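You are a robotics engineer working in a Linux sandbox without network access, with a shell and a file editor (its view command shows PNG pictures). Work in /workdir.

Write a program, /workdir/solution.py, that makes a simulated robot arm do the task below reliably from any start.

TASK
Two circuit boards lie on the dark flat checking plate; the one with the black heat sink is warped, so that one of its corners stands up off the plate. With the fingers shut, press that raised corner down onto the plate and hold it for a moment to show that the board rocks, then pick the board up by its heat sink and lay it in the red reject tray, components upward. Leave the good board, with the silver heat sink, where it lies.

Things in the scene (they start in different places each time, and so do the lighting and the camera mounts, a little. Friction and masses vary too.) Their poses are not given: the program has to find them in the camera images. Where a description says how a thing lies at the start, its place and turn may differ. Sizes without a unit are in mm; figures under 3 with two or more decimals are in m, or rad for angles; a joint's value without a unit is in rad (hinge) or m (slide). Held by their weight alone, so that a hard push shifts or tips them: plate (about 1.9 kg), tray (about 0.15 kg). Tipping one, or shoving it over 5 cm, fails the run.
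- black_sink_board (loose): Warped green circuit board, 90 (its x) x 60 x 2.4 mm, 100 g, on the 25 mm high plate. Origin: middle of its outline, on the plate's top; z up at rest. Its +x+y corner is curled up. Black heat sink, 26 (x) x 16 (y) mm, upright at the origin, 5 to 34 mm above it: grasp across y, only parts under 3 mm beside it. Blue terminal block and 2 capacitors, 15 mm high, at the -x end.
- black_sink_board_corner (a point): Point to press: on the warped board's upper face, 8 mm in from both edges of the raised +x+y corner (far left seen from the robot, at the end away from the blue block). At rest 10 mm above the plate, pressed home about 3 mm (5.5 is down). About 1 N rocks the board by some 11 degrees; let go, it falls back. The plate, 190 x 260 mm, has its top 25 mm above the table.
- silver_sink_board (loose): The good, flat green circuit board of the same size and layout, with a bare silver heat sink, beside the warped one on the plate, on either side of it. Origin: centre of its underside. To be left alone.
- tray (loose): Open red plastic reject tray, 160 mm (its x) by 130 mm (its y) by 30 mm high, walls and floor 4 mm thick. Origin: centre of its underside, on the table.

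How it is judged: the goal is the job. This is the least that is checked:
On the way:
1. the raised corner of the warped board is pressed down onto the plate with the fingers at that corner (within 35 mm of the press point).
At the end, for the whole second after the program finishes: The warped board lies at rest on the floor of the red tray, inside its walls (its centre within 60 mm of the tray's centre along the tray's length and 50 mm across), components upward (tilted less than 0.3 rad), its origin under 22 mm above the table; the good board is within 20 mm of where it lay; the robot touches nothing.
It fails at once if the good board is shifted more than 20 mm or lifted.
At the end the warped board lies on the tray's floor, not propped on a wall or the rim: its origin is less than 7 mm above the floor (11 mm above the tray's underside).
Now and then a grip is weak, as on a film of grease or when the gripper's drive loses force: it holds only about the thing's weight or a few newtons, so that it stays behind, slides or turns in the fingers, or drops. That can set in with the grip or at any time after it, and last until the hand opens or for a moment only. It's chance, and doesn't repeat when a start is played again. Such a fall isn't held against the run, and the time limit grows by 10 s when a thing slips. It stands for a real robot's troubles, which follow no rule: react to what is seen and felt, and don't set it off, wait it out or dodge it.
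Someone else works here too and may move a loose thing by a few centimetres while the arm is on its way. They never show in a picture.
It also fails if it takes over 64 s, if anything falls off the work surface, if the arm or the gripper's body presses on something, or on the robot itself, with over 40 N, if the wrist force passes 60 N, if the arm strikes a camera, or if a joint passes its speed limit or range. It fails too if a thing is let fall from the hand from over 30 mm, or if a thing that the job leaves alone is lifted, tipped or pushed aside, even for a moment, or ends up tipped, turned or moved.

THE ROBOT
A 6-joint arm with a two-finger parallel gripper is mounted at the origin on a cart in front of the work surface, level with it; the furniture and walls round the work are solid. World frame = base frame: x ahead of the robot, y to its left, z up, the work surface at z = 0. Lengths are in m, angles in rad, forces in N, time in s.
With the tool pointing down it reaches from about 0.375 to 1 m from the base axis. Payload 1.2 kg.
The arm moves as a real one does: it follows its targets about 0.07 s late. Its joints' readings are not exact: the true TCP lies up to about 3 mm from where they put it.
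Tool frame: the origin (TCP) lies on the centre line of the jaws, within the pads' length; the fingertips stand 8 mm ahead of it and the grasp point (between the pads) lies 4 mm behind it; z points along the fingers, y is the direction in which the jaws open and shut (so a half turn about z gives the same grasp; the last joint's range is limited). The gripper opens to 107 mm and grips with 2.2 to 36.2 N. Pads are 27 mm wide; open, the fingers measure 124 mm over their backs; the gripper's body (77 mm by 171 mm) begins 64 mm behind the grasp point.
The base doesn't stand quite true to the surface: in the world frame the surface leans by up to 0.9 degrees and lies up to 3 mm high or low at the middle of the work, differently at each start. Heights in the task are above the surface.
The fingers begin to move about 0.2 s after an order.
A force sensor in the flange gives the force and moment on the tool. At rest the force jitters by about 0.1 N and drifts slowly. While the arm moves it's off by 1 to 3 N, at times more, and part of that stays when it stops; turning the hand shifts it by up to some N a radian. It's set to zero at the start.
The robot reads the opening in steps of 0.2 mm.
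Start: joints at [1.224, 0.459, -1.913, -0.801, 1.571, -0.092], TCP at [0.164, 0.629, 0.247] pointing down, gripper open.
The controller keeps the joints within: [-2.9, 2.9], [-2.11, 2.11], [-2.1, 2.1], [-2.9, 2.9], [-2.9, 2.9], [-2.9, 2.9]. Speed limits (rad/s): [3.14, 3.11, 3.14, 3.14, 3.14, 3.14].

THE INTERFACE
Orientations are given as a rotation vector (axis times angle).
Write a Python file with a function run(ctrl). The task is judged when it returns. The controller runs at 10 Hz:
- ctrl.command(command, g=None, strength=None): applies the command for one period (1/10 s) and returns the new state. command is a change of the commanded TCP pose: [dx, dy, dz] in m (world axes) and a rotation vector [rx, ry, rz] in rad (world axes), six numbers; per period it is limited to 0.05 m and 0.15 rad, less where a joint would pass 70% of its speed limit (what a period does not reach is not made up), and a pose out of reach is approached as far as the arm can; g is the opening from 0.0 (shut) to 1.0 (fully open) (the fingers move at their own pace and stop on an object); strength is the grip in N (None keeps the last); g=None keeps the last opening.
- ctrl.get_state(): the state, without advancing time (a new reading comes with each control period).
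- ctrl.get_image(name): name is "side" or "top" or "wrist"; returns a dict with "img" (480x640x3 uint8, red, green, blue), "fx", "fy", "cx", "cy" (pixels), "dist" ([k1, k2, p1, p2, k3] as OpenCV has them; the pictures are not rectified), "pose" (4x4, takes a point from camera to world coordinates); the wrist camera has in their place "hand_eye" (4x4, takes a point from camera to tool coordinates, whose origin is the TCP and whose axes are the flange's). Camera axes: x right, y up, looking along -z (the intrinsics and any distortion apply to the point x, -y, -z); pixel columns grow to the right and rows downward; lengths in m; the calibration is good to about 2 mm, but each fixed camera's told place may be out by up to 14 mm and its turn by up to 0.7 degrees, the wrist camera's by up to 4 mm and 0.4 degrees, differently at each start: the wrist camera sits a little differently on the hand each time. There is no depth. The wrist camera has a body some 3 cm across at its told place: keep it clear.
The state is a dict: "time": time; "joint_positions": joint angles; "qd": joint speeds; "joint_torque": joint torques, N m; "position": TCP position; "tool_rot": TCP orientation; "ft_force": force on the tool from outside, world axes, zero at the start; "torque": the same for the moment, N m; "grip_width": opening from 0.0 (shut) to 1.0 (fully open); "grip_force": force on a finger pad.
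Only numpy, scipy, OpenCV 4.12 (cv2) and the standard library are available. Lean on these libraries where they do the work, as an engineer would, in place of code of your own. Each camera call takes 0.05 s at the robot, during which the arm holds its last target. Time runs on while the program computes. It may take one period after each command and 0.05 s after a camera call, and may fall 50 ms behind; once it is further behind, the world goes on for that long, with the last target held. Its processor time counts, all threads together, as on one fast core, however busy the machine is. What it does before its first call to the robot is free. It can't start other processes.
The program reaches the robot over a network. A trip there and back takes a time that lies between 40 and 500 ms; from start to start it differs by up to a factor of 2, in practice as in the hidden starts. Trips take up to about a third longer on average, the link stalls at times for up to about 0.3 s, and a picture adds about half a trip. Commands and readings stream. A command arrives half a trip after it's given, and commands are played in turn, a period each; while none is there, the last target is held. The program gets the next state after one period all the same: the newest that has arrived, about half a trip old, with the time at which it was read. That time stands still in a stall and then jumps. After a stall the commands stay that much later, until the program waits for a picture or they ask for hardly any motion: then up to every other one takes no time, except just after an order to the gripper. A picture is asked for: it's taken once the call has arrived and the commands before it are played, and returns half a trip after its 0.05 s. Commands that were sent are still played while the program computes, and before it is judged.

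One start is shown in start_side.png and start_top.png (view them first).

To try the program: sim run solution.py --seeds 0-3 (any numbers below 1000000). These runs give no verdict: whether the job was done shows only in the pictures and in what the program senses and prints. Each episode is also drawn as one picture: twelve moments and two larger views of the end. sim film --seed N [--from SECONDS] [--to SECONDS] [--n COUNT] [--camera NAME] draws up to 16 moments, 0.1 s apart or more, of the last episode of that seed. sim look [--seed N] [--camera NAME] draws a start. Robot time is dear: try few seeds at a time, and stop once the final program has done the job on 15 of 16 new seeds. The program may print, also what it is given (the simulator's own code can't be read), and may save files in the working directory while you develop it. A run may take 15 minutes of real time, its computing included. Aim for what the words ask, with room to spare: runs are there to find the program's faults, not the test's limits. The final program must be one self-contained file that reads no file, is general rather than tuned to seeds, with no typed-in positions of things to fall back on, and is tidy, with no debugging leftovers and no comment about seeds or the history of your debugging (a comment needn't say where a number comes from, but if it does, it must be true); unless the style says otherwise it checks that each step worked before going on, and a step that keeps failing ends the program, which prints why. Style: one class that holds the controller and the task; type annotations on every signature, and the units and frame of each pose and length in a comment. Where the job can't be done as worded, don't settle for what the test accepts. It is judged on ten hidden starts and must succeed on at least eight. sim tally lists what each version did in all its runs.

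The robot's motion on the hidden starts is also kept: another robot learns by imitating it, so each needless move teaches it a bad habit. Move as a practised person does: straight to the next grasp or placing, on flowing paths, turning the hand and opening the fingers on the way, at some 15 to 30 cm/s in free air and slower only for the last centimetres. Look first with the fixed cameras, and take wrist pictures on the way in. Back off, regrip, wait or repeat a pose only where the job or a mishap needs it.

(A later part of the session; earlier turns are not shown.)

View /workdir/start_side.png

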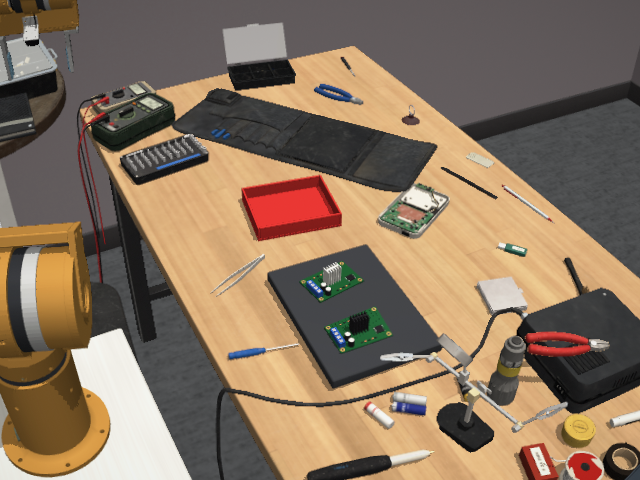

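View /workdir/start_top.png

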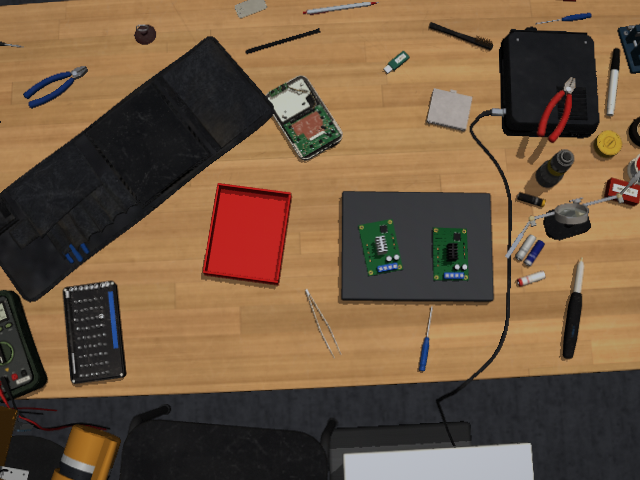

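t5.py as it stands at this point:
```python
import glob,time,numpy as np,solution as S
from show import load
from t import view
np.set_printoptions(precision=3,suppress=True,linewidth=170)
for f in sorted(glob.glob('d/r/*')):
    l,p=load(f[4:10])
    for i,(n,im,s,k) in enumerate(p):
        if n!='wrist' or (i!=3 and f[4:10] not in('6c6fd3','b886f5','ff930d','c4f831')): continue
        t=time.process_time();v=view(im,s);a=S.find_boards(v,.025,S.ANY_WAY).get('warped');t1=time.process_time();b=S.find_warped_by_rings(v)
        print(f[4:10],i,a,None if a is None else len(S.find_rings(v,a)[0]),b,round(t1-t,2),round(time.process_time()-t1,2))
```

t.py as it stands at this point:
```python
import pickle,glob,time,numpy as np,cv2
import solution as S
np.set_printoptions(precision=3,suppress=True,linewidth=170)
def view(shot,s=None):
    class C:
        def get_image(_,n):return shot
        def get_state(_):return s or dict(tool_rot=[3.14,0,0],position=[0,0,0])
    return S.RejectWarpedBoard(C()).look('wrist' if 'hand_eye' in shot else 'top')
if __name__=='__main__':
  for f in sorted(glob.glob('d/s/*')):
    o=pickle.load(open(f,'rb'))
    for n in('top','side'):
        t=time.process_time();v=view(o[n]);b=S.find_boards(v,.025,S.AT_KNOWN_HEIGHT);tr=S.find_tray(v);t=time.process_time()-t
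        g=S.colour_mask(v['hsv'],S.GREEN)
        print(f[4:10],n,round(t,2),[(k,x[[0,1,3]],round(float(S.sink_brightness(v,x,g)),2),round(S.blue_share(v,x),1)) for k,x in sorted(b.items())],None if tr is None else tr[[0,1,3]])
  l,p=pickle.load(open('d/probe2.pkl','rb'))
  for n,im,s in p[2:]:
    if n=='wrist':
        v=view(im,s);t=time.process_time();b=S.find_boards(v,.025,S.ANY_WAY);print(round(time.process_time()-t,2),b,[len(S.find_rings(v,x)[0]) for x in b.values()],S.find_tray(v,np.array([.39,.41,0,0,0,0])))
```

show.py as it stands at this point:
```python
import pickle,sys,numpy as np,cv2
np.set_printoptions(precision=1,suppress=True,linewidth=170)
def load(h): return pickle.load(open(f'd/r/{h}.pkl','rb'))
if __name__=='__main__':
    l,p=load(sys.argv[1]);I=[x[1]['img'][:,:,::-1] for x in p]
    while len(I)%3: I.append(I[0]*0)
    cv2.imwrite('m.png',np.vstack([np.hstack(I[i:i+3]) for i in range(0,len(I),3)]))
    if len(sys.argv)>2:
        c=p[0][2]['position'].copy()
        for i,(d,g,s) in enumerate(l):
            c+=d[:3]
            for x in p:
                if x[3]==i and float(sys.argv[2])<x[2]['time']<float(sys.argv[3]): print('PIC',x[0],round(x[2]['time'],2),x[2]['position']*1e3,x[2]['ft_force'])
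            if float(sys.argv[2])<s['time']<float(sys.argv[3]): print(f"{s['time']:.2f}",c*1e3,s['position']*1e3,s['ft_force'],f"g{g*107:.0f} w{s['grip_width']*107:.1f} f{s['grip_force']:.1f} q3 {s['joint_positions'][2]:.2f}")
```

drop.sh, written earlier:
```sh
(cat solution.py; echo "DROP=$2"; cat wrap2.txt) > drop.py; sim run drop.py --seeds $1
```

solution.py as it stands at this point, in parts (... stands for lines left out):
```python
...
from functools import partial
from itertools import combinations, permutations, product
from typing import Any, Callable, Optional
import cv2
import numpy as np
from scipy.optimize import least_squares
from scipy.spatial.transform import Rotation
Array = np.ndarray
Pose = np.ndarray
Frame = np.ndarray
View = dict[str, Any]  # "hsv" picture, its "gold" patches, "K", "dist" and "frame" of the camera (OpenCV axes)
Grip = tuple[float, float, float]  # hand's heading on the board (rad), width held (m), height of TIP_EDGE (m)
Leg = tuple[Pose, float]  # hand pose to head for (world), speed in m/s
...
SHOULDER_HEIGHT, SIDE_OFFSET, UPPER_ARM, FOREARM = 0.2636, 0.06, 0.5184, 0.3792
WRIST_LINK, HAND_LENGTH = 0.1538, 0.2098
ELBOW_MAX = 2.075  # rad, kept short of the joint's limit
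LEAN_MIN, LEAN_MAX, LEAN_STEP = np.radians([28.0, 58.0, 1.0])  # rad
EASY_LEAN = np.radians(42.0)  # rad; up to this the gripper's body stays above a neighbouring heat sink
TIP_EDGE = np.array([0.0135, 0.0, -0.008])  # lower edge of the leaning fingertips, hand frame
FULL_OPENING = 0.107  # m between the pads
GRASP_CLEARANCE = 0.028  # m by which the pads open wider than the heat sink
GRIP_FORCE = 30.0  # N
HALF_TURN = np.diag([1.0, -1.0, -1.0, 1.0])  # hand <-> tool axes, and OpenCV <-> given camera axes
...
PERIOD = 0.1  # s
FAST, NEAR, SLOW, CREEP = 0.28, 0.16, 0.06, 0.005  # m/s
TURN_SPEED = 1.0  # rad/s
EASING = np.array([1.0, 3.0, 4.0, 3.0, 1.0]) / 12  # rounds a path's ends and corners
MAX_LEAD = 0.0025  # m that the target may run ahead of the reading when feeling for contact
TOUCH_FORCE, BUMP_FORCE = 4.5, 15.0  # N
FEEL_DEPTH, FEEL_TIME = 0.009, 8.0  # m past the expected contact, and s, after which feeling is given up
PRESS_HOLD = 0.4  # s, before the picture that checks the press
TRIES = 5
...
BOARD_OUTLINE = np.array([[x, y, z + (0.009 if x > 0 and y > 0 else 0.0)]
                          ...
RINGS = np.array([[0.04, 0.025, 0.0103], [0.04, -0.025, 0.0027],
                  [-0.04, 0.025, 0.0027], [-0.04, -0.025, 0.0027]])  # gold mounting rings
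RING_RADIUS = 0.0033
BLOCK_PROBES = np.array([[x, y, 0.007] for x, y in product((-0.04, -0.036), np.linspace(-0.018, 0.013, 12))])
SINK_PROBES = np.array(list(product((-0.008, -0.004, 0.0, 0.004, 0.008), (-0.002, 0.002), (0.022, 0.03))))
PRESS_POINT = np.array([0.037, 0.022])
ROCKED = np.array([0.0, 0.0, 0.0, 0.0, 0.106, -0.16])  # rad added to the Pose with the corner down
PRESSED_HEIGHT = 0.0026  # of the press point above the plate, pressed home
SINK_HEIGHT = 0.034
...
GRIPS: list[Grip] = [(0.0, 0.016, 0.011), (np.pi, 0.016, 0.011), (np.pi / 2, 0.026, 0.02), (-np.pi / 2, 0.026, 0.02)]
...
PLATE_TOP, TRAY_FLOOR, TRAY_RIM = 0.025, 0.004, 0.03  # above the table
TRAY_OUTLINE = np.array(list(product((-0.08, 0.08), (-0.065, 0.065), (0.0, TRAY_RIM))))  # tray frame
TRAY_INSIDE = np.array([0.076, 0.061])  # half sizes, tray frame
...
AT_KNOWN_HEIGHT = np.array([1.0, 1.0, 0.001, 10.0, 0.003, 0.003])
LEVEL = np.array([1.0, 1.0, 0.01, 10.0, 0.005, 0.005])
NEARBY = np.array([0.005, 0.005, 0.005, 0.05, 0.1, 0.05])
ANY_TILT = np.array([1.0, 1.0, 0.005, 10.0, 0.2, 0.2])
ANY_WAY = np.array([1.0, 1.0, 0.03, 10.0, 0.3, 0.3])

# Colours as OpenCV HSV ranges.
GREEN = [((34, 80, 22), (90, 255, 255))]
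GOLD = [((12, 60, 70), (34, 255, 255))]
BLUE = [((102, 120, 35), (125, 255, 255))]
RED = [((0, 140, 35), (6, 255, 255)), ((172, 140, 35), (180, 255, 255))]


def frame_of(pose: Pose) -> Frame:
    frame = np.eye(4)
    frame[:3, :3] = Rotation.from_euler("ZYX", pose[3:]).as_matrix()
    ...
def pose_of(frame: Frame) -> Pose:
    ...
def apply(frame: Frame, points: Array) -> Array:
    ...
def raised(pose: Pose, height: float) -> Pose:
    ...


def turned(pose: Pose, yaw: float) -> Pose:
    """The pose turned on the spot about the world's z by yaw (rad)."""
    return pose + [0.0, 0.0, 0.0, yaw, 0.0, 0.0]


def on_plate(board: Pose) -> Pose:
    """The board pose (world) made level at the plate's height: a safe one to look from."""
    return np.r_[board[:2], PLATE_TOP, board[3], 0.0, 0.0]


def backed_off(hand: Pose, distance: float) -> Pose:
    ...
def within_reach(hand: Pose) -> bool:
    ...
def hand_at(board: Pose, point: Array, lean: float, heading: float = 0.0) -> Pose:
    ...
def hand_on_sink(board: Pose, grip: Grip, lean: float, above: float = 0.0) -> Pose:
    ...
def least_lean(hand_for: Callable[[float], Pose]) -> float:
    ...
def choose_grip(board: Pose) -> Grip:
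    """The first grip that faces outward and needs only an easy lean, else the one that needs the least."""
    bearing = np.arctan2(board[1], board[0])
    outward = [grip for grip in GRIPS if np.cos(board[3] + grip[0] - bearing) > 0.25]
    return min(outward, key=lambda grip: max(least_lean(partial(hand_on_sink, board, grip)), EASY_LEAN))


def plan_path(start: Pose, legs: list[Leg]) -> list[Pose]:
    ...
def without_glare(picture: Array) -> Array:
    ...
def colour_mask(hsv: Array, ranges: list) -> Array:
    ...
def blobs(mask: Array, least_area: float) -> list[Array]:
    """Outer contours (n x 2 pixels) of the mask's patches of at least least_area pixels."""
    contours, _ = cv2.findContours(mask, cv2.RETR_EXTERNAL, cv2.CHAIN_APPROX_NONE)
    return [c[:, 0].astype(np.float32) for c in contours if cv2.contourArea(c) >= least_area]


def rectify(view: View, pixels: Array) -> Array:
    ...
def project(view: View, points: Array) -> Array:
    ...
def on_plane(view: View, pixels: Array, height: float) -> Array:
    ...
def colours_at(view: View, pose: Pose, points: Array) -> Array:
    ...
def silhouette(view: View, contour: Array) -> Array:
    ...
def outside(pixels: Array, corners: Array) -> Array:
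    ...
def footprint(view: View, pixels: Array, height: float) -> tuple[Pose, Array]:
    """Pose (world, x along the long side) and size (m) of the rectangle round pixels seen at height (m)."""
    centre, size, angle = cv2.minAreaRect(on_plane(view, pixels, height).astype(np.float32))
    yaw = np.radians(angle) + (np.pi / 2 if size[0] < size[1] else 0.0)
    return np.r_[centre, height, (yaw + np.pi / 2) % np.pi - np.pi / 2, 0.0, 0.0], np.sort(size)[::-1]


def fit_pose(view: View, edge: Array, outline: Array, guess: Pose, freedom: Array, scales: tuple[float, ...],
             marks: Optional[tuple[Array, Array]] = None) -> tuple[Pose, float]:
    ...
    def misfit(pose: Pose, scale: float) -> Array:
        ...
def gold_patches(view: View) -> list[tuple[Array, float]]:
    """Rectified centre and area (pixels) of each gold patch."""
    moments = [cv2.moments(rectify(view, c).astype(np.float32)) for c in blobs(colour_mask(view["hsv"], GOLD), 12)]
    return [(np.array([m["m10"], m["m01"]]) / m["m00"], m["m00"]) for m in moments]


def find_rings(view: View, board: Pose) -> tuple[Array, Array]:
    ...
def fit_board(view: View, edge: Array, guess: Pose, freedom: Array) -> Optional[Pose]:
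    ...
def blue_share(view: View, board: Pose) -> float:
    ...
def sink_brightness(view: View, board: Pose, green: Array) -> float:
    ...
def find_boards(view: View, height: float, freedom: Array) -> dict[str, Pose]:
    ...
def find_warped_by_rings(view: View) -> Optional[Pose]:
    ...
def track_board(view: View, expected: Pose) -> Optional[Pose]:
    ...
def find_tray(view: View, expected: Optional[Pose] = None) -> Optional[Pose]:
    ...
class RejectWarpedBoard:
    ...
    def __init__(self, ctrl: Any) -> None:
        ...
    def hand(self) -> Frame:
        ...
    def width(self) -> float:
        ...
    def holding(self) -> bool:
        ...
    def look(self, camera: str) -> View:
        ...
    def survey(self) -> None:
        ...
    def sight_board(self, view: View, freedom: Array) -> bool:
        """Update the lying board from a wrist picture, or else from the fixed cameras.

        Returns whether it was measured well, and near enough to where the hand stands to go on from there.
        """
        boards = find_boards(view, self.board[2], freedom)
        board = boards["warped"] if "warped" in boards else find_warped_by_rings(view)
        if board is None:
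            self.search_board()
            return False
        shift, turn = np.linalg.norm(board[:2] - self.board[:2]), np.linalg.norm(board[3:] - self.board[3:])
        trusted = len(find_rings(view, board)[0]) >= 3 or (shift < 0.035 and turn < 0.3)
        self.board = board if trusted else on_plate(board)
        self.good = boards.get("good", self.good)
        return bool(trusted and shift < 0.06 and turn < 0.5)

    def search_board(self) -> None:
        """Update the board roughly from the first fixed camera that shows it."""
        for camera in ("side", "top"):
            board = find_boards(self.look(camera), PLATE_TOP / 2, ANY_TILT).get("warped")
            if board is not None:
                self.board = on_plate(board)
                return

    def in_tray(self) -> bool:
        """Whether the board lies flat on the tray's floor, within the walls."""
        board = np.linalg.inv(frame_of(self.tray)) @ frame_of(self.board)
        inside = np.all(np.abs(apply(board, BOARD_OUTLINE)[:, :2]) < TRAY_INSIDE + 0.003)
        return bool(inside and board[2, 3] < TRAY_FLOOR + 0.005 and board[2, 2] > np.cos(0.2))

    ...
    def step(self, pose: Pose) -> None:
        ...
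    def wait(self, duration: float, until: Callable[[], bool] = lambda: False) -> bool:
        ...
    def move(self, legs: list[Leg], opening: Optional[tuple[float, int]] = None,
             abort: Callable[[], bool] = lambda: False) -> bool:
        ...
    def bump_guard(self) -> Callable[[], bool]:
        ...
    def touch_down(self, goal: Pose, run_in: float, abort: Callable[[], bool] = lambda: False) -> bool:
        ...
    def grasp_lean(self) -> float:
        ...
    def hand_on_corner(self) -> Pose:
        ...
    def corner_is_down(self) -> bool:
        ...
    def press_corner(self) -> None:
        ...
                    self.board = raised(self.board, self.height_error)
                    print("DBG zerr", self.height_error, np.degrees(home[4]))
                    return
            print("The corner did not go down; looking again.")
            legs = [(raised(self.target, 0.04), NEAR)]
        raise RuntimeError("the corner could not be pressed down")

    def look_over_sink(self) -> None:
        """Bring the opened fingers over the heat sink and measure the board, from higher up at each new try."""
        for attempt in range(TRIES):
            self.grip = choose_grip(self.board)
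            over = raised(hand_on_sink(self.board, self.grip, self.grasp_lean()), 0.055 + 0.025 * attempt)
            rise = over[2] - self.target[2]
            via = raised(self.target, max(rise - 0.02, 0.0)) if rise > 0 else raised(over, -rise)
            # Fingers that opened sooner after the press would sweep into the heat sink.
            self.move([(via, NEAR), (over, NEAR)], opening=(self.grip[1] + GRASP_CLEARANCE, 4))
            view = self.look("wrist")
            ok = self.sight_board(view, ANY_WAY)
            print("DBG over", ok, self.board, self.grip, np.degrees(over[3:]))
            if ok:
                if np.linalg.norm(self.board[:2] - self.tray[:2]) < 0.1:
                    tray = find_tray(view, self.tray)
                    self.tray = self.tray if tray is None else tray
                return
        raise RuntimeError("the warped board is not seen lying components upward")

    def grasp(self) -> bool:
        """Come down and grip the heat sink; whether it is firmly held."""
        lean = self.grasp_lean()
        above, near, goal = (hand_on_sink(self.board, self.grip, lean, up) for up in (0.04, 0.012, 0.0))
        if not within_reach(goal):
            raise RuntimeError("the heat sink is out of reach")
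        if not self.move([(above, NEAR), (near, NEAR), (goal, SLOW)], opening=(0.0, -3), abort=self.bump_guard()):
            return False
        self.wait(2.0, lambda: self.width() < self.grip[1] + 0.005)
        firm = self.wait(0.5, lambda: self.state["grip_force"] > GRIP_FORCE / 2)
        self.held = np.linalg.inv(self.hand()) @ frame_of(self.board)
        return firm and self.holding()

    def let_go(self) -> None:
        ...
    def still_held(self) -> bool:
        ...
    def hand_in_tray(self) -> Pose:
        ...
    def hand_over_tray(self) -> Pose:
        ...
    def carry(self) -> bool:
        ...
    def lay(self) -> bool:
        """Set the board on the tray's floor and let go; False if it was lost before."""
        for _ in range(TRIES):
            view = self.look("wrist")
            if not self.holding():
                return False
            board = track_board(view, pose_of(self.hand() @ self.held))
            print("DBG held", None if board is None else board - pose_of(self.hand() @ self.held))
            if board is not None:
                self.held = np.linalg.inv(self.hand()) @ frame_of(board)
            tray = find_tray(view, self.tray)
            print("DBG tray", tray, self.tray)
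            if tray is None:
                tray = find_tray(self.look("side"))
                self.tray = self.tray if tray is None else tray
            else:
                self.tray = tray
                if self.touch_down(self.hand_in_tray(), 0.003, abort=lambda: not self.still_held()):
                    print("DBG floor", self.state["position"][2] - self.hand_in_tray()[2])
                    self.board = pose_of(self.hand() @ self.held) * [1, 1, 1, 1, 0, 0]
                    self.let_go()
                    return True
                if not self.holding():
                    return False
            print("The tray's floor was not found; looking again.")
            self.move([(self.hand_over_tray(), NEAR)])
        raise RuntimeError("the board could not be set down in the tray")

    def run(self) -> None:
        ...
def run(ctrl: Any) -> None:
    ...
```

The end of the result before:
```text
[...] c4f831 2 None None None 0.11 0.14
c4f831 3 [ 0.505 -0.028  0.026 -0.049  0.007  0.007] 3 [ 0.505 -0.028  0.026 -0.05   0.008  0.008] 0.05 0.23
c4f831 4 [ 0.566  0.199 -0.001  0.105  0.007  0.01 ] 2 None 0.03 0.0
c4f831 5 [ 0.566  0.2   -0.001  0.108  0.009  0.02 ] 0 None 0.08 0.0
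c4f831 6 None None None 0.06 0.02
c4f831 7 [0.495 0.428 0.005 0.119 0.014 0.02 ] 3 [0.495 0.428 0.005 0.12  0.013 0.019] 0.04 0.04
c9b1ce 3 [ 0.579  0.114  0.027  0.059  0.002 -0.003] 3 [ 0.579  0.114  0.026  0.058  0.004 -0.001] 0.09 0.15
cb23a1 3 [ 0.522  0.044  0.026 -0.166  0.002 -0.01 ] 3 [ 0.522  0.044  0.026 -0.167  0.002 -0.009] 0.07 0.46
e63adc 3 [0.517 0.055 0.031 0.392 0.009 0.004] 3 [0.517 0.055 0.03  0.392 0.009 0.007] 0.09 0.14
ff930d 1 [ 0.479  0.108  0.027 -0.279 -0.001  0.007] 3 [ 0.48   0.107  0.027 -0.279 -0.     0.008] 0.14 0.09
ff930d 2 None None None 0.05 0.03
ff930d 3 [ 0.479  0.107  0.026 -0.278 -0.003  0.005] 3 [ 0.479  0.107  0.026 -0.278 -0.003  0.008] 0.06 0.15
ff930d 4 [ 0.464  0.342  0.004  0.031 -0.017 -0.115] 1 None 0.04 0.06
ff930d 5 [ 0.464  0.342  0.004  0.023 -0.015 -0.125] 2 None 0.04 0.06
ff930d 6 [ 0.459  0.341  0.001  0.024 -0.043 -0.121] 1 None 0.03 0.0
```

```bash
cd /workdir; python - <<'E'
s=open('solution.py').read()
a='''    contours, _ = cv2.findContours(mask, cv2.RETR_EXTERNAL, cv2.CHAIN_APPROX_NONE)
    return [c[:, 0].astype(np.float32) for c in contours if cv2.contourArea(c) >= least_area]'''
assert a in s
s=s.replace(a,'''    contours, links = cv2.findContours(mask, cv2.RETR_CCOMP, cv2.CHAIN_APPROX_NONE)
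    return [c[:, 0].astype(np.float32) for i, c in enumerate(contours)
            if links[0, i, 3] < 0 and cv2.contourArea(c) >= least_area]''')
s=s.replace('''for c in blobs(colour_mask(view["hsv"], GOLD), 12)]''','''
               for c in blobs(colour_mask(view["hsv"], GOLD), 20) if len(c) < 150]''').replace("astype(np.float32)) \n","astype(np.float32))\n")
open('solution.py','w').write(s)
E
OMP_NUM_THREADS=1 python t5.py | grep -E '^(b886f5|c4f831|ff930d) [4-7]';OMP_NUM_THREADS=1 python t.py | sed 's/array//g' | grep -E 'top|side'| awk '/None/ || !/warped/ || !/good/'
(sh drop.sh 3 7;  sh drop.sh 4 11; sh drop.sh 12 9; sh drop.sh 11 12; sh drop.sh 2 9) | grep -v -E 'DBG (press|zerr|tray)|printed|1 run'
```

```text
b886f5 4 [ 0.476  0.188  0.051 -1.487 -0.609  0.083] 1 None 0.05 0.0
b886f5 5 None None None 0.02 0.0
c4f831 4 [ 0.566  0.199 -0.001  0.105  0.007  0.01 ] 2 None 0.04 0.0
c4f831 5 [ 0.566  0.2   -0.     0.108  0.004  0.009] 2 None 0.09 0.05
c4f831 6 None None None 0.07 0.02
c4f831 7 [0.495 0.428 0.005 0.119 0.014 0.02 ] 3 [0.495 0.428 0.005 0.12  0.013 0.019] 0.04 0.04
ff930d 4 [ 0.464  0.342  0.004  0.031 -0.017 -0.115] 1 None 0.03 0.07
ff930d 5 [ 0.464  0.342  0.004  0.023 -0.015 -0.125] 2 None 0.05 0.07
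ff930d 6 [ 0.459  0.341  0.001  0.024 -0.043 -0.121] 1 None 0.03 0.0
cb23a1 side 0.05 [('warped', ([ 0.506,  0.056, -0.16 ]), 0.4, 0.5)] [0.413 0.401 0.158]
seed 3: ran (23.86 s, 0.51 s of it while the program computed)
  peaks (forces smoothed over 0.04 s; joint_speed as a share of its limit): {'wrist_N': 21.1, 'joint_speed': 0.17}; upsets: ['tray was moved 25 mm at 1.4 s']
    DBG over True [ 0.4962 -0.0323  0.0217  0.1108 -0.0142  0.0003] (0.0, 0.016, 0.011) [ 6.2677 33.4017  0.0382]
    The board slipped from the fingers; finding it again.
    DBG over True [ 0.5107  0.0378  0.0217  0.0861 -0.0147  0.0154] (0.0, 0.016, 0.011) [ 4.8981 34.      0.    ]
    DBG held [-0.0012 -0.0002 -0.0005 -0.0074  0.0003  0.0074]
    DBG floor 0.0005661801833263015
    DBG over True [ 0.3731  0.4039 -0.0017 -0.1387 -0.0051  0.0188] (0.0, 0.016, 0.011) [-7.8436 31.      0.    ]
    The warped board lies in the reject tray.
    log 6c6fd3
seed 3 drawn, picture: /workdir/pics/film_45_3.png
seed 4: ran (22.34 s, 0.68 s of it while the program computed)
  peaks (forces smoothed over 0.04 s; joint_speed as a share of its limit): {'wrist_N': 17.25, 'joint_speed': 0.18}
    DBG over True [ 0.4863  0.0022  0.0278 -0.3059  0.0059 -0.002 ] (0.0, 0.016, 0.011) [-17.5544  37.2907   0.0164]
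    The board slipped from the fingers; finding it again.
    DBG over False [ 0.4839  0.1486  0.025  -0.2479  0.      0.    ] (0.0, 0.016, 0.011) [-14.2064  37.       0.    ]
    DBG over False [ 0.4839  0.1486  0.025  -0.2479  0.      0.    ] (0.0, 0.016, 0.011) [-14.2064  37.       0.    ]
    DBG over False [ 0.4839  0.1486  0.025  -0.2479  0.      0.    ] (0.0, 0.016, 0.011) [-14.2064  37.       0.    ]
    DBG over False [ 0.4839  0.1486  0.025  -0.2479  0.      0.    ] (0.0, 0.016, 0.011) [-14.2064  37.       0.    ]
    DBG over False [ 0.4839  0.1486  0.025  -0.2479  0.      0.    ] (0.0, 0.016, 0.011) [-14.2064  37.       0.    ]
    Stopped: the warped board is not seen lying components upward.
    log b886f5
seed 4 drawn, picture: /workdir/pics/film_46_4.png
seed 12: ran (20.62 s, 0.12 s of it while the program computed)
  peaks (forces smoothed over 0.04 s; joint_speed as a share of its limit): {'wrist_N': 12.16, 'joint_speed': 0.19}
    DBG over True [ 0.4766  0.04    0.0275  0.2137 -0.0113 -0.0121] (0.0, 0.016, 0.011) [11.6385 36.6004 -0.4721]
    The board slipped from the fingers; finding it again.
    DBG over True [ 0.5026  0.18    0.0008 -0.1437 -0.0167 -0.0112] (0.0, 0.016, 0.011) [ 5.1083 28.      0.    ]
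    DBG held [-0.001   0.0008 -0.0003 -0.0061  0.0041  0.0145]
    DBG floor -0.0014091708597728063
    DBG over True [ 0.4193  0.4099  0.0016 -0.1623 -0.0027  0.0062] (0.0, 0.016, 0.011) [-9.3452 28.     -0.    ]
    The warped board lies in the reject tray.
    log c28f68
seed 12 drawn, picture: /workdir/pics/film_47_12.png
seed 11: ran (22.27 s, 0.15 s of it while the program computed)
  peaks (forces smoothed over 0.04 s; joint_speed as a share of its limit): {'wrist_N': 25.84, 'joint_speed': 0.18}
    DBG over True [ 0.4904  0.0894  0.0229 -0.2616 -0.0097 -0.01  ] (0.0, 0.016, 0.011) [-15.2934  34.6786  -0.3545]
    The board slipped from the fingers; finding it again.
    DBG over False [ 0.4362  0.3081  0.025  -0.1053  0.      0.    ] (0.0, 0.016, 0.011) [-11.5702  35.      -0.    ]
    DBG over True [ 0.4372  0.3082 -0.0045 -0.1025 -0.009  -0.0116] (0.0, 0.016, 0.011) [-6.0315 35.     -0.    ]
    DBG held [-0.0002 -0.0011 -0.0003 -0.0067  0.0016  0.0116]
    DBG floor 0.000642851383829763
    DBG over True [ 0.3681  0.4147 -0.0028 -0.1381 -0.004   0.0018] (0.0, 0.016, 0.011) [-7.8309 30.      0.    ]
    The warped board lies in the reject tray.
    log 3a5188
seed 11 drawn, picture: /workdir/pics/film_48_11.png
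seed 2: ran (26.12 s, 0.73 s of it while the program computed)
  peaks (forces smoothed over 0.04 s; joint_speed as a share of its limit): {'wrist_N': 19.57, 'joint_speed': 0.23}; upsets: ['tray was moved 19 mm at 2.2 s']
    DBG over True [ 0.5217  0.0101  0.0225  0.3229 -0.0071 -0.0011] (0.0, 0.016, 0.011) [18.4255 33.6854  0.0593]
    The board slipped from the fingers; finding it again.
    DBG over False [ 0.5313  0.1214  0.0242 -0.2825  0.0236  0.0043] (0.0, 0.016, 0.011) [13.6045 34.      0.    ]
    DBG over True [ 0.5305  0.1231  0.0251 -0.2924  0.0313  0.0024] (0.0, 0.016, 0.011) [-16.0147  35.3509   0.3045]
    DBG held [-0.0013 -0.0005 -0.0017 -0.0035 -0.0079  0.004 ]
    DBG floor 0.0008973732606196473
    DBG over True [ 0.4069  0.3302  0.0026 -0.1848  0.0048  0.0155] (0.0, 0.016, 0.011) [-10.3635  36.      -0.    ]
    The warped board lies in the reject tray.
    log 72e55c
seed 2 drawn, picture: /workdir/pics/film_49_2.png
```

```bash
cd /workdir; python - <<'E'
import cv2,numpy as np,solution as S
from show import load
from t import view
I=[]
for h,ix in [('b886f5',(4,7,13)),('3a5188',(4,5,-1)),('72e55c',(3,4,-3))]:
    l,p=load(h);print([x[0] for x in p]);r=[]
    for i in ix:
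        o=p[i][1]['img'][:,:,::-1].copy();v=view(p[i][1],p[i][2])
        for c,a in v['gold']: cv2.circle(o,tuple(int(x) for x in c),14,(255,0,255),1)
        r.append(o)
    I.append(np.hstack(r))
cv2.imwrite('m.png',np.vstack(I))
l,p=load('3a5188');v=view(p[4][1],p[4][2]);cv2.imwrite('m2.png',np.hstack([S.colour_mask(v['hsv'],S.GOLD),S.colour_mask(v['hsv'],S.GREEN)]))
E
```

View /workdir/m.png

View /workdir/m2.png

```text
['top', 'wrist', 'wrist', 'wrist', 'wrist', 'side', 'top', 'wrist', 'side', 'top', 'wrist', 'side', 'top', 'wrist', 'side', 'top', 'wrist', 'side', 'top']
['top', 'wrist', 'wrist', 'wrist', 'wrist', 'wrist', 'wrist', 'wrist']
['top', 'wrist', 'wrist', 'wrist', 'wrist', 'wrist', 'wrist', 'wrist']
```

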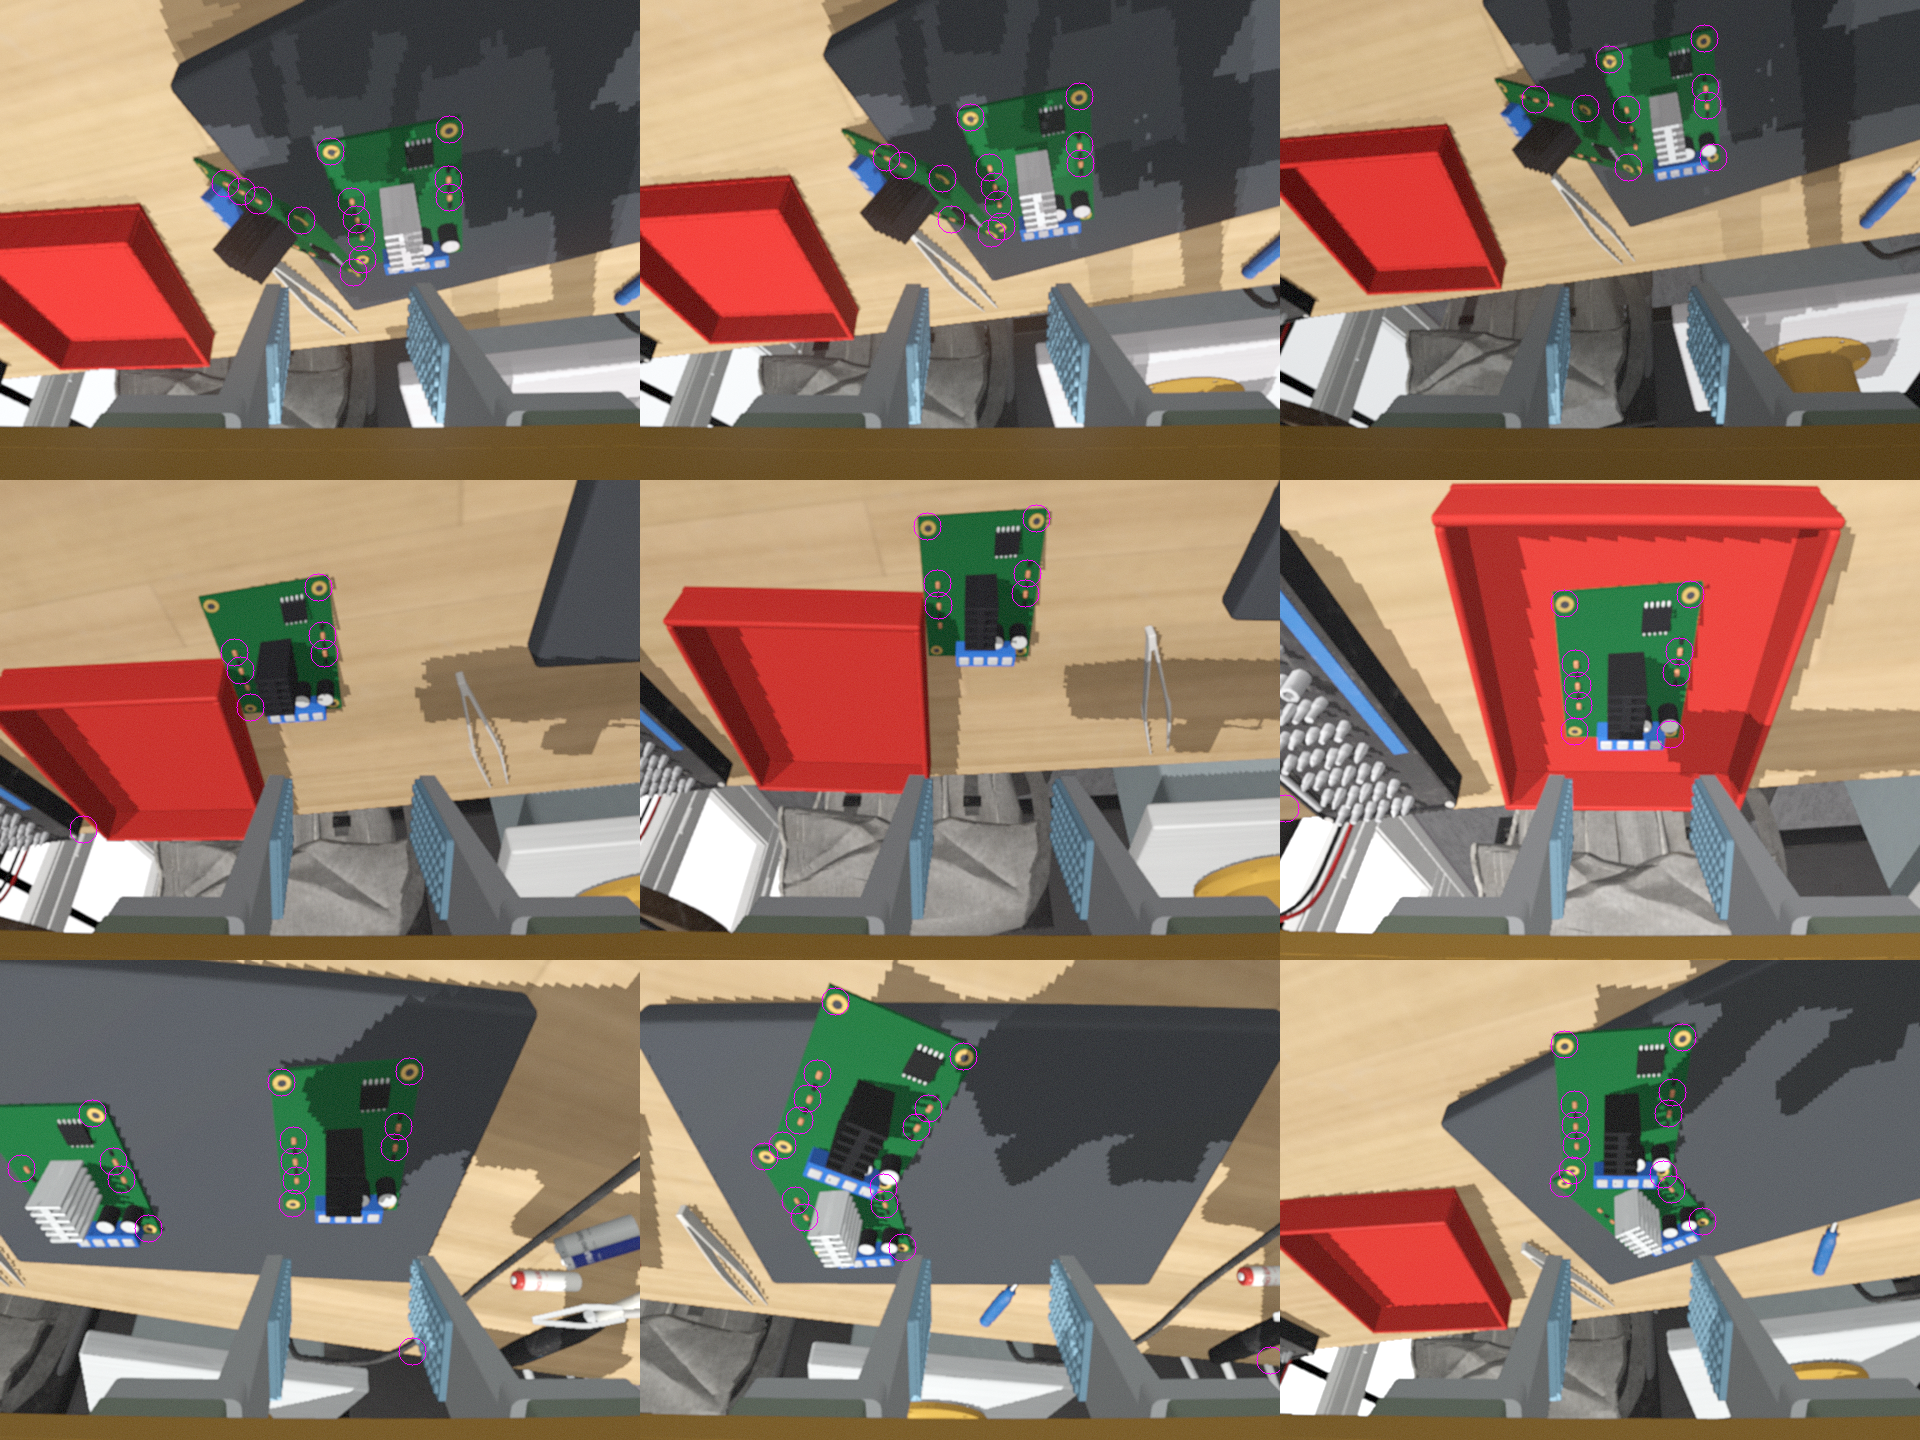

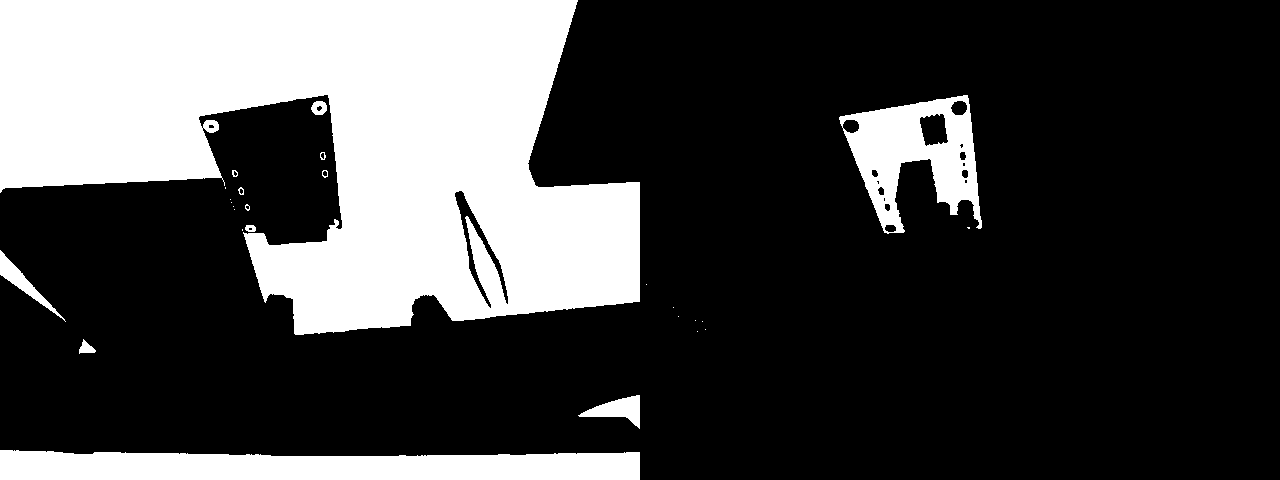

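```bash
cd /workdir; python - <<'E'
s=open('solution.py').read()
def rep(a,b):
    global s
    assert a in s,a
    s=s.replace(a,b)
def between(a,b,new):
    global s
    i=s.index(a);j=s.index(b,i);s=s[:i]+new+s[j:]
rep("(34, 255, 255))]\nBLUE","(28, 255, 255))]\nBLUE")
between('''        """Update the lying board from a wrist''','''        boards = find_boards(view, self.board[2]''','''        """Update the lying board from a wrist picture, else from the fixed cameras; whether it was measured well."""
''')
between("        shift, turn = np.linalg.norm(board[:2]","    def search_board",'''        trusted = len(find_rings(view, board)[0]) >= 3 or alike(board, self.board, 0.035, 0.3)
        self.board = board if trusted else on_plate(board)
        self.good = boards.get("good", self.good)
        return trusted

''')
rep('''def on_plate(''','''def alike(first: Pose, second: Pose, shift: float, turn: float) -> bool:
    """Whether two poses (world) differ by less than shift (m, level) and turn (rad)."""
    between = Rotation.from_euler("ZYX", first[3:]).inv() * Rotation.from_euler("ZYX", second[3:])
    return bool(np.linalg.norm(first[:2] - second[:2]) < shift and between.magnitude() < turn)


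def on_plate(''')
between("    def look_over_sink","    def grasp(",'''    def look_over_sink(self) -> None:
        """Bring the opened fingers over the heat sink and measure the board from there.

        A board that can't be made out is looked at again from higher up and nearer the tray.
        """
        misses = 0
        for attempt in range(TRIES):
            expected, grip = self.board, self.grip
            lean = max(self.grasp_lean(), min(self.target[4], LEAN_MAX) if attempt == 0 else 0.0)
            over = raised(hand_on_sink(expected, grip, lean), 0.055 + 0.02 * misses)
            over[1] += 0.05 * misses * np.sign(self.tray[1] - expected[1])
            rise = over[2] - self.target[2]
            via = raised(self.target, max(rise - 0.02, 0.0)) if rise > 0 else raised(over, -rise)
            # Fingers that opened sooner after the press would sweep into the heat sink.
            self.move([(via, NEAR), (over, NEAR)], opening=(grip[1] + GRASP_CLEARANCE, 4))
            view = self.look("wrist")
            misses = 0 if self.sight_board(view, ANY_WAY) else misses + 1
            print("DBG over", misses, self.board, self.grip, np.degrees(over[3:]))
            if not misses and np.linalg.norm(self.board[:2] - self.tray[:2]) < 0.1:
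                self.sight_tray(view)
                if self.in_tray():
                    return
            self.grip = choose_grip(self.board)
            if not misses and self.grip == grip and alike(self.board, expected, 0.06, 0.5):
                return
        raise RuntimeError("the warped board is not seen lying components upward")

''')
rep('''    def in_tray(''','''    def sight_tray(self, view: View) -> bool:
        """Update the tray from a picture; whether it was seen."""
        tray = find_tray(view, self.tray)
        if tray is not None:
            self.tray = tray
        return tray is not None

    def in_tray(''')
between('''            tray = find_tray(view, self.tray)
            print("DBG tray"''','''            print("The tray's floor''','''            if not self.sight_tray(view):
                self.sight_tray(self.look("side"))
            elif self.touch_down(self.hand_in_tray(), 0.003, abort=lambda: not self.still_held()):
                print("DBG floor", self.state["position"][2] - self.hand_in_tray()[2], self.tray)
                self.board = pose_of(self.hand() @ self.held) * [1, 1, 1, 1, 0, 0]
                self.let_go()
                return True
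            if not self.holding():
                return False
''')
rep("The first grip that faces outward and needs only an easy lean, else the one that needs the least.","The first outward-facing grip on the board (world) that needs no steep lean, else the least steep.")
rep("board, grip)), EASY_LEAN))","board, grip)), STEEP_LEAN))")
rep("\nTIP_EDGE","\nSTEEP_LEAN = np.radians(50.0)  # rad; beyond this another grip is preferred\nTIP_EDGE")
open('solution.py','w').write(s)
E
(sh drop.sh 4 11; sh drop.sh 5 10; sh drop.sh 7 9; sh drop.sh 13 10; sh drop.sh 8 6) | grep -v -E 'DBG (press|zerr|tray)|printed|1 run'
```

```text
seed 4: ran (23.26 s, 0.83 s of it while the program computed)
  peaks (forces smoothed over 0.04 s; joint_speed as a share of its limit): {'wrist_N': 16.37, 'joint_speed': 0.18}
    DBG over 0 [ 0.486   0.0022  0.0276 -0.3051  0.0076 -0.0047] (0.0, 0.016, 0.011) [-17.5808  37.7397   0.0565]
    The board slipped from the fingers; finding it again.
    DBG over 1 [ 0.4827  0.1532  0.025  -0.2463  0.      0.    ] (0.0, 0.016, 0.011) [-14.1134  37.       0.    ]
    DBG over 2 [ 0.4827  0.1532  0.025  -0.2463  0.      0.    ] (0.0, 0.016, 0.011) [-14.1134  37.       0.    ]
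    DBG over 3 [ 0.4827  0.1532  0.025  -0.2463  0.      0.    ] (0.0, 0.016, 0.011) [-14.1134  37.       0.    ]
    DBG over 4 [ 0.4827  0.1532  0.025  -0.2463  0.      0.    ] (0.0, 0.016, 0.011) [-14.1134  37.       0.    ]
    DBG over 5 [ 0.4827  0.1532  0.025  -0.2463  0.      0.    ] (0.0, 0.016, 0.011) [-14.1134  37.       0.    ]
    Stopped: the warped board is not seen lying components upward.
    log b886f5
seed 4 drawn, picture: /workdir/pics/film_50_4.png
seed 5: ran (22.92 s, 0.21 s of it while the program computed)
  peaks (forces smoothed over 0.04 s; joint_speed as a share of its limit): {'wrist_N': 14.84, 'joint_speed': 0.15}
    DBG over 0 [ 0.5753 -0.0175  0.0217 -0.2073 -0.0022  0.0093] (0.0, 0.016, 0.011) [-11.8155  27.9577   0.2474]
    The board slipped from the fingers; finding it again.
    DBG over 0 [ 0.5304  0.2466 -0.0022 -0.1833  0.0031  0.0054] (0.0, 0.016, 0.011) [-11.1251  28.      -0.    ]
    DBG held [-0.0017 -0.0004 -0.0003 -0.0094  0.003   0.0125]
    DBG floor 0.0004199106493054938 [ 0.417   0.3755 -0.001  -0.1872  0.0011  0.0044]
    DBG over 0 [ 0.4168  0.3754  0.0022 -0.1829  0.0019  0.0115] (0.0, 0.016, 0.011) [-10.7243  28.      -0.    ]
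    The warped board lies in the reject tray.
    log 94e49f
seed 5 drawn, picture: /workdir/pics/film_51_5.png
seed 7: ran (26.88 s, 0.05 s of it while the program computed)
  peaks (forces smoothed over 0.04 s; joint_speed as a share of its limit): {'wrist_N': 20.11, 'joint_speed': 0.22}
    DBG over 0 [ 0.5076  0.0841  0.0247  0.0044 -0.0033  0.0113] (0.0, 0.016, 0.011) [ 0.5006 40.9079  0.4647]
    The board slipped from the fingers; finding it again.
    DBG over 0 [ 0.5092  0.0876  0.0248  0.0732 -0.0045  0.0091] (0.0, 0.016, 0.011) [ 0.3543 41.      0.    ]
    The board slipped from the fingers; finding it again.
    DBG over 1 [0.4686 0.1944 0.025  0.2657 0.     0.    ] (0.0, 0.016, 0.011) [ 5.2977 41.     -0.    ]
    DBG over 2 [0.4691 0.1955 0.025  0.2592 0.     0.    ] (0.0, 0.016, 0.011) [15.223 41.    -0.   ]
    DBG over 0 [ 0.469   0.1956  0.0093  0.2545  0.0978 -0.4263] (0.0, 0.016, 0.011) [14.8534 41.     -0.    ]
    DBG held [-0.0013  0.0006 -0.0018  0.0067 -0.0032  0.0132]
    DBG floor -9.401338404321086e-05 [ 0.3607  0.3091 -0.0001  0.1336 -0.0025  0.0077]
    DBG over 0 [0.36   0.3092 0.0035 0.1286 0.0028 0.0197] (0.0, 0.016, 0.011) [ 7.66   41.0171 -0.    ]
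    The warped board lies in the reject tray.
    log 51e8ca
seed 7 drawn, picture: /workdir/pics/film_52_7.png
seed 13: ran (22.37 s)
  peaks (forces smoothed over 0.04 s; joint_speed as a share of its limit): {'wrist_N': 14.87, 'joint_speed': 0.15}; upsets: ['tray was moved 32 mm at 1.5 s']
    DBG over 0 [ 0.5792  0.1141  0.0235  0.0553  0.0026 -0.001 ] (0.0, 0.016, 0.011) [ 3.3622 27.9373 -0.012 ]
    The board slipped from the fingers; finding it again.
    DBG over 0 [ 0.5816  0.2924 -0.0029  0.1571  0.0109  0.0084] (0.0, 0.016, 0.011) [ 3.1772 28.      0.    ]
    DBG held [-0.0011 -0.0022  0.0001 -0.0093 -0.0044  0.0083]
    DBG floor -0.000250630618749758 [ 0.4811  0.3935 -0.0014  0.0533  0.0055 -0.0028]
    DBG over 0 [0.4812 0.3935 0.0016 0.0572 0.013  0.016 ] (0.0, 0.016, 0.011) [ 3.0546 28.0805  0.    ]
    The warped board lies in the reject tray.
    log c9b1ce
seed 13 drawn, picture: /workdir/pics/film_53_13.png
seed 8: ran (26.44 s, 0.14 s of it while the program computed)
  peaks (forces smoothed over 0.04 s; joint_speed as a share of its limit): {'wrist_N': 18.62, 'joint_speed': 0.18}; upsets: ['tray was moved 16 mm at 2.0 s']
    DBG over 0 [ 0.4804  0.1059  0.0244 -0.1875  0.0052 -0.0121] (0.0, 0.016, 0.011) [-11.04   34.595  -0.153]
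    The board slipped from the fingers; finding it again.
    DBG over 0 [ 0.4809  0.1061  0.0243 -0.1876  0.0037 -0.0109] (0.0, 0.016, 0.011) [-10.9095  35.       0.    ]
    The board slipped from the fingers; finding it again.
    DBG over 0 [ 0.492   0.1117  0.0243 -0.2297  0.0011 -0.0081] (0.0, 0.016, 0.011) [-10.9934  35.       0.    ]
    DBG held [-0.0023  0.0014 -0.0019 -0.0053  0.0074  0.0112]
    DBG floor 0.0005878089761017051 [ 0.4519  0.4407 -0.0032 -0.0552  0.004  -0.0005]
    DBG over 0 [ 0.4519  0.4402  0.001  -0.053   0.0114  0.0005] (0.0, 0.016, 0.011) [-3.1959 31.4725  0.    ]
    The warped board lies in the reject tray.
    log 3485ba
seed 8 drawn, picture: /workdir/pics/film_54_8.png
```

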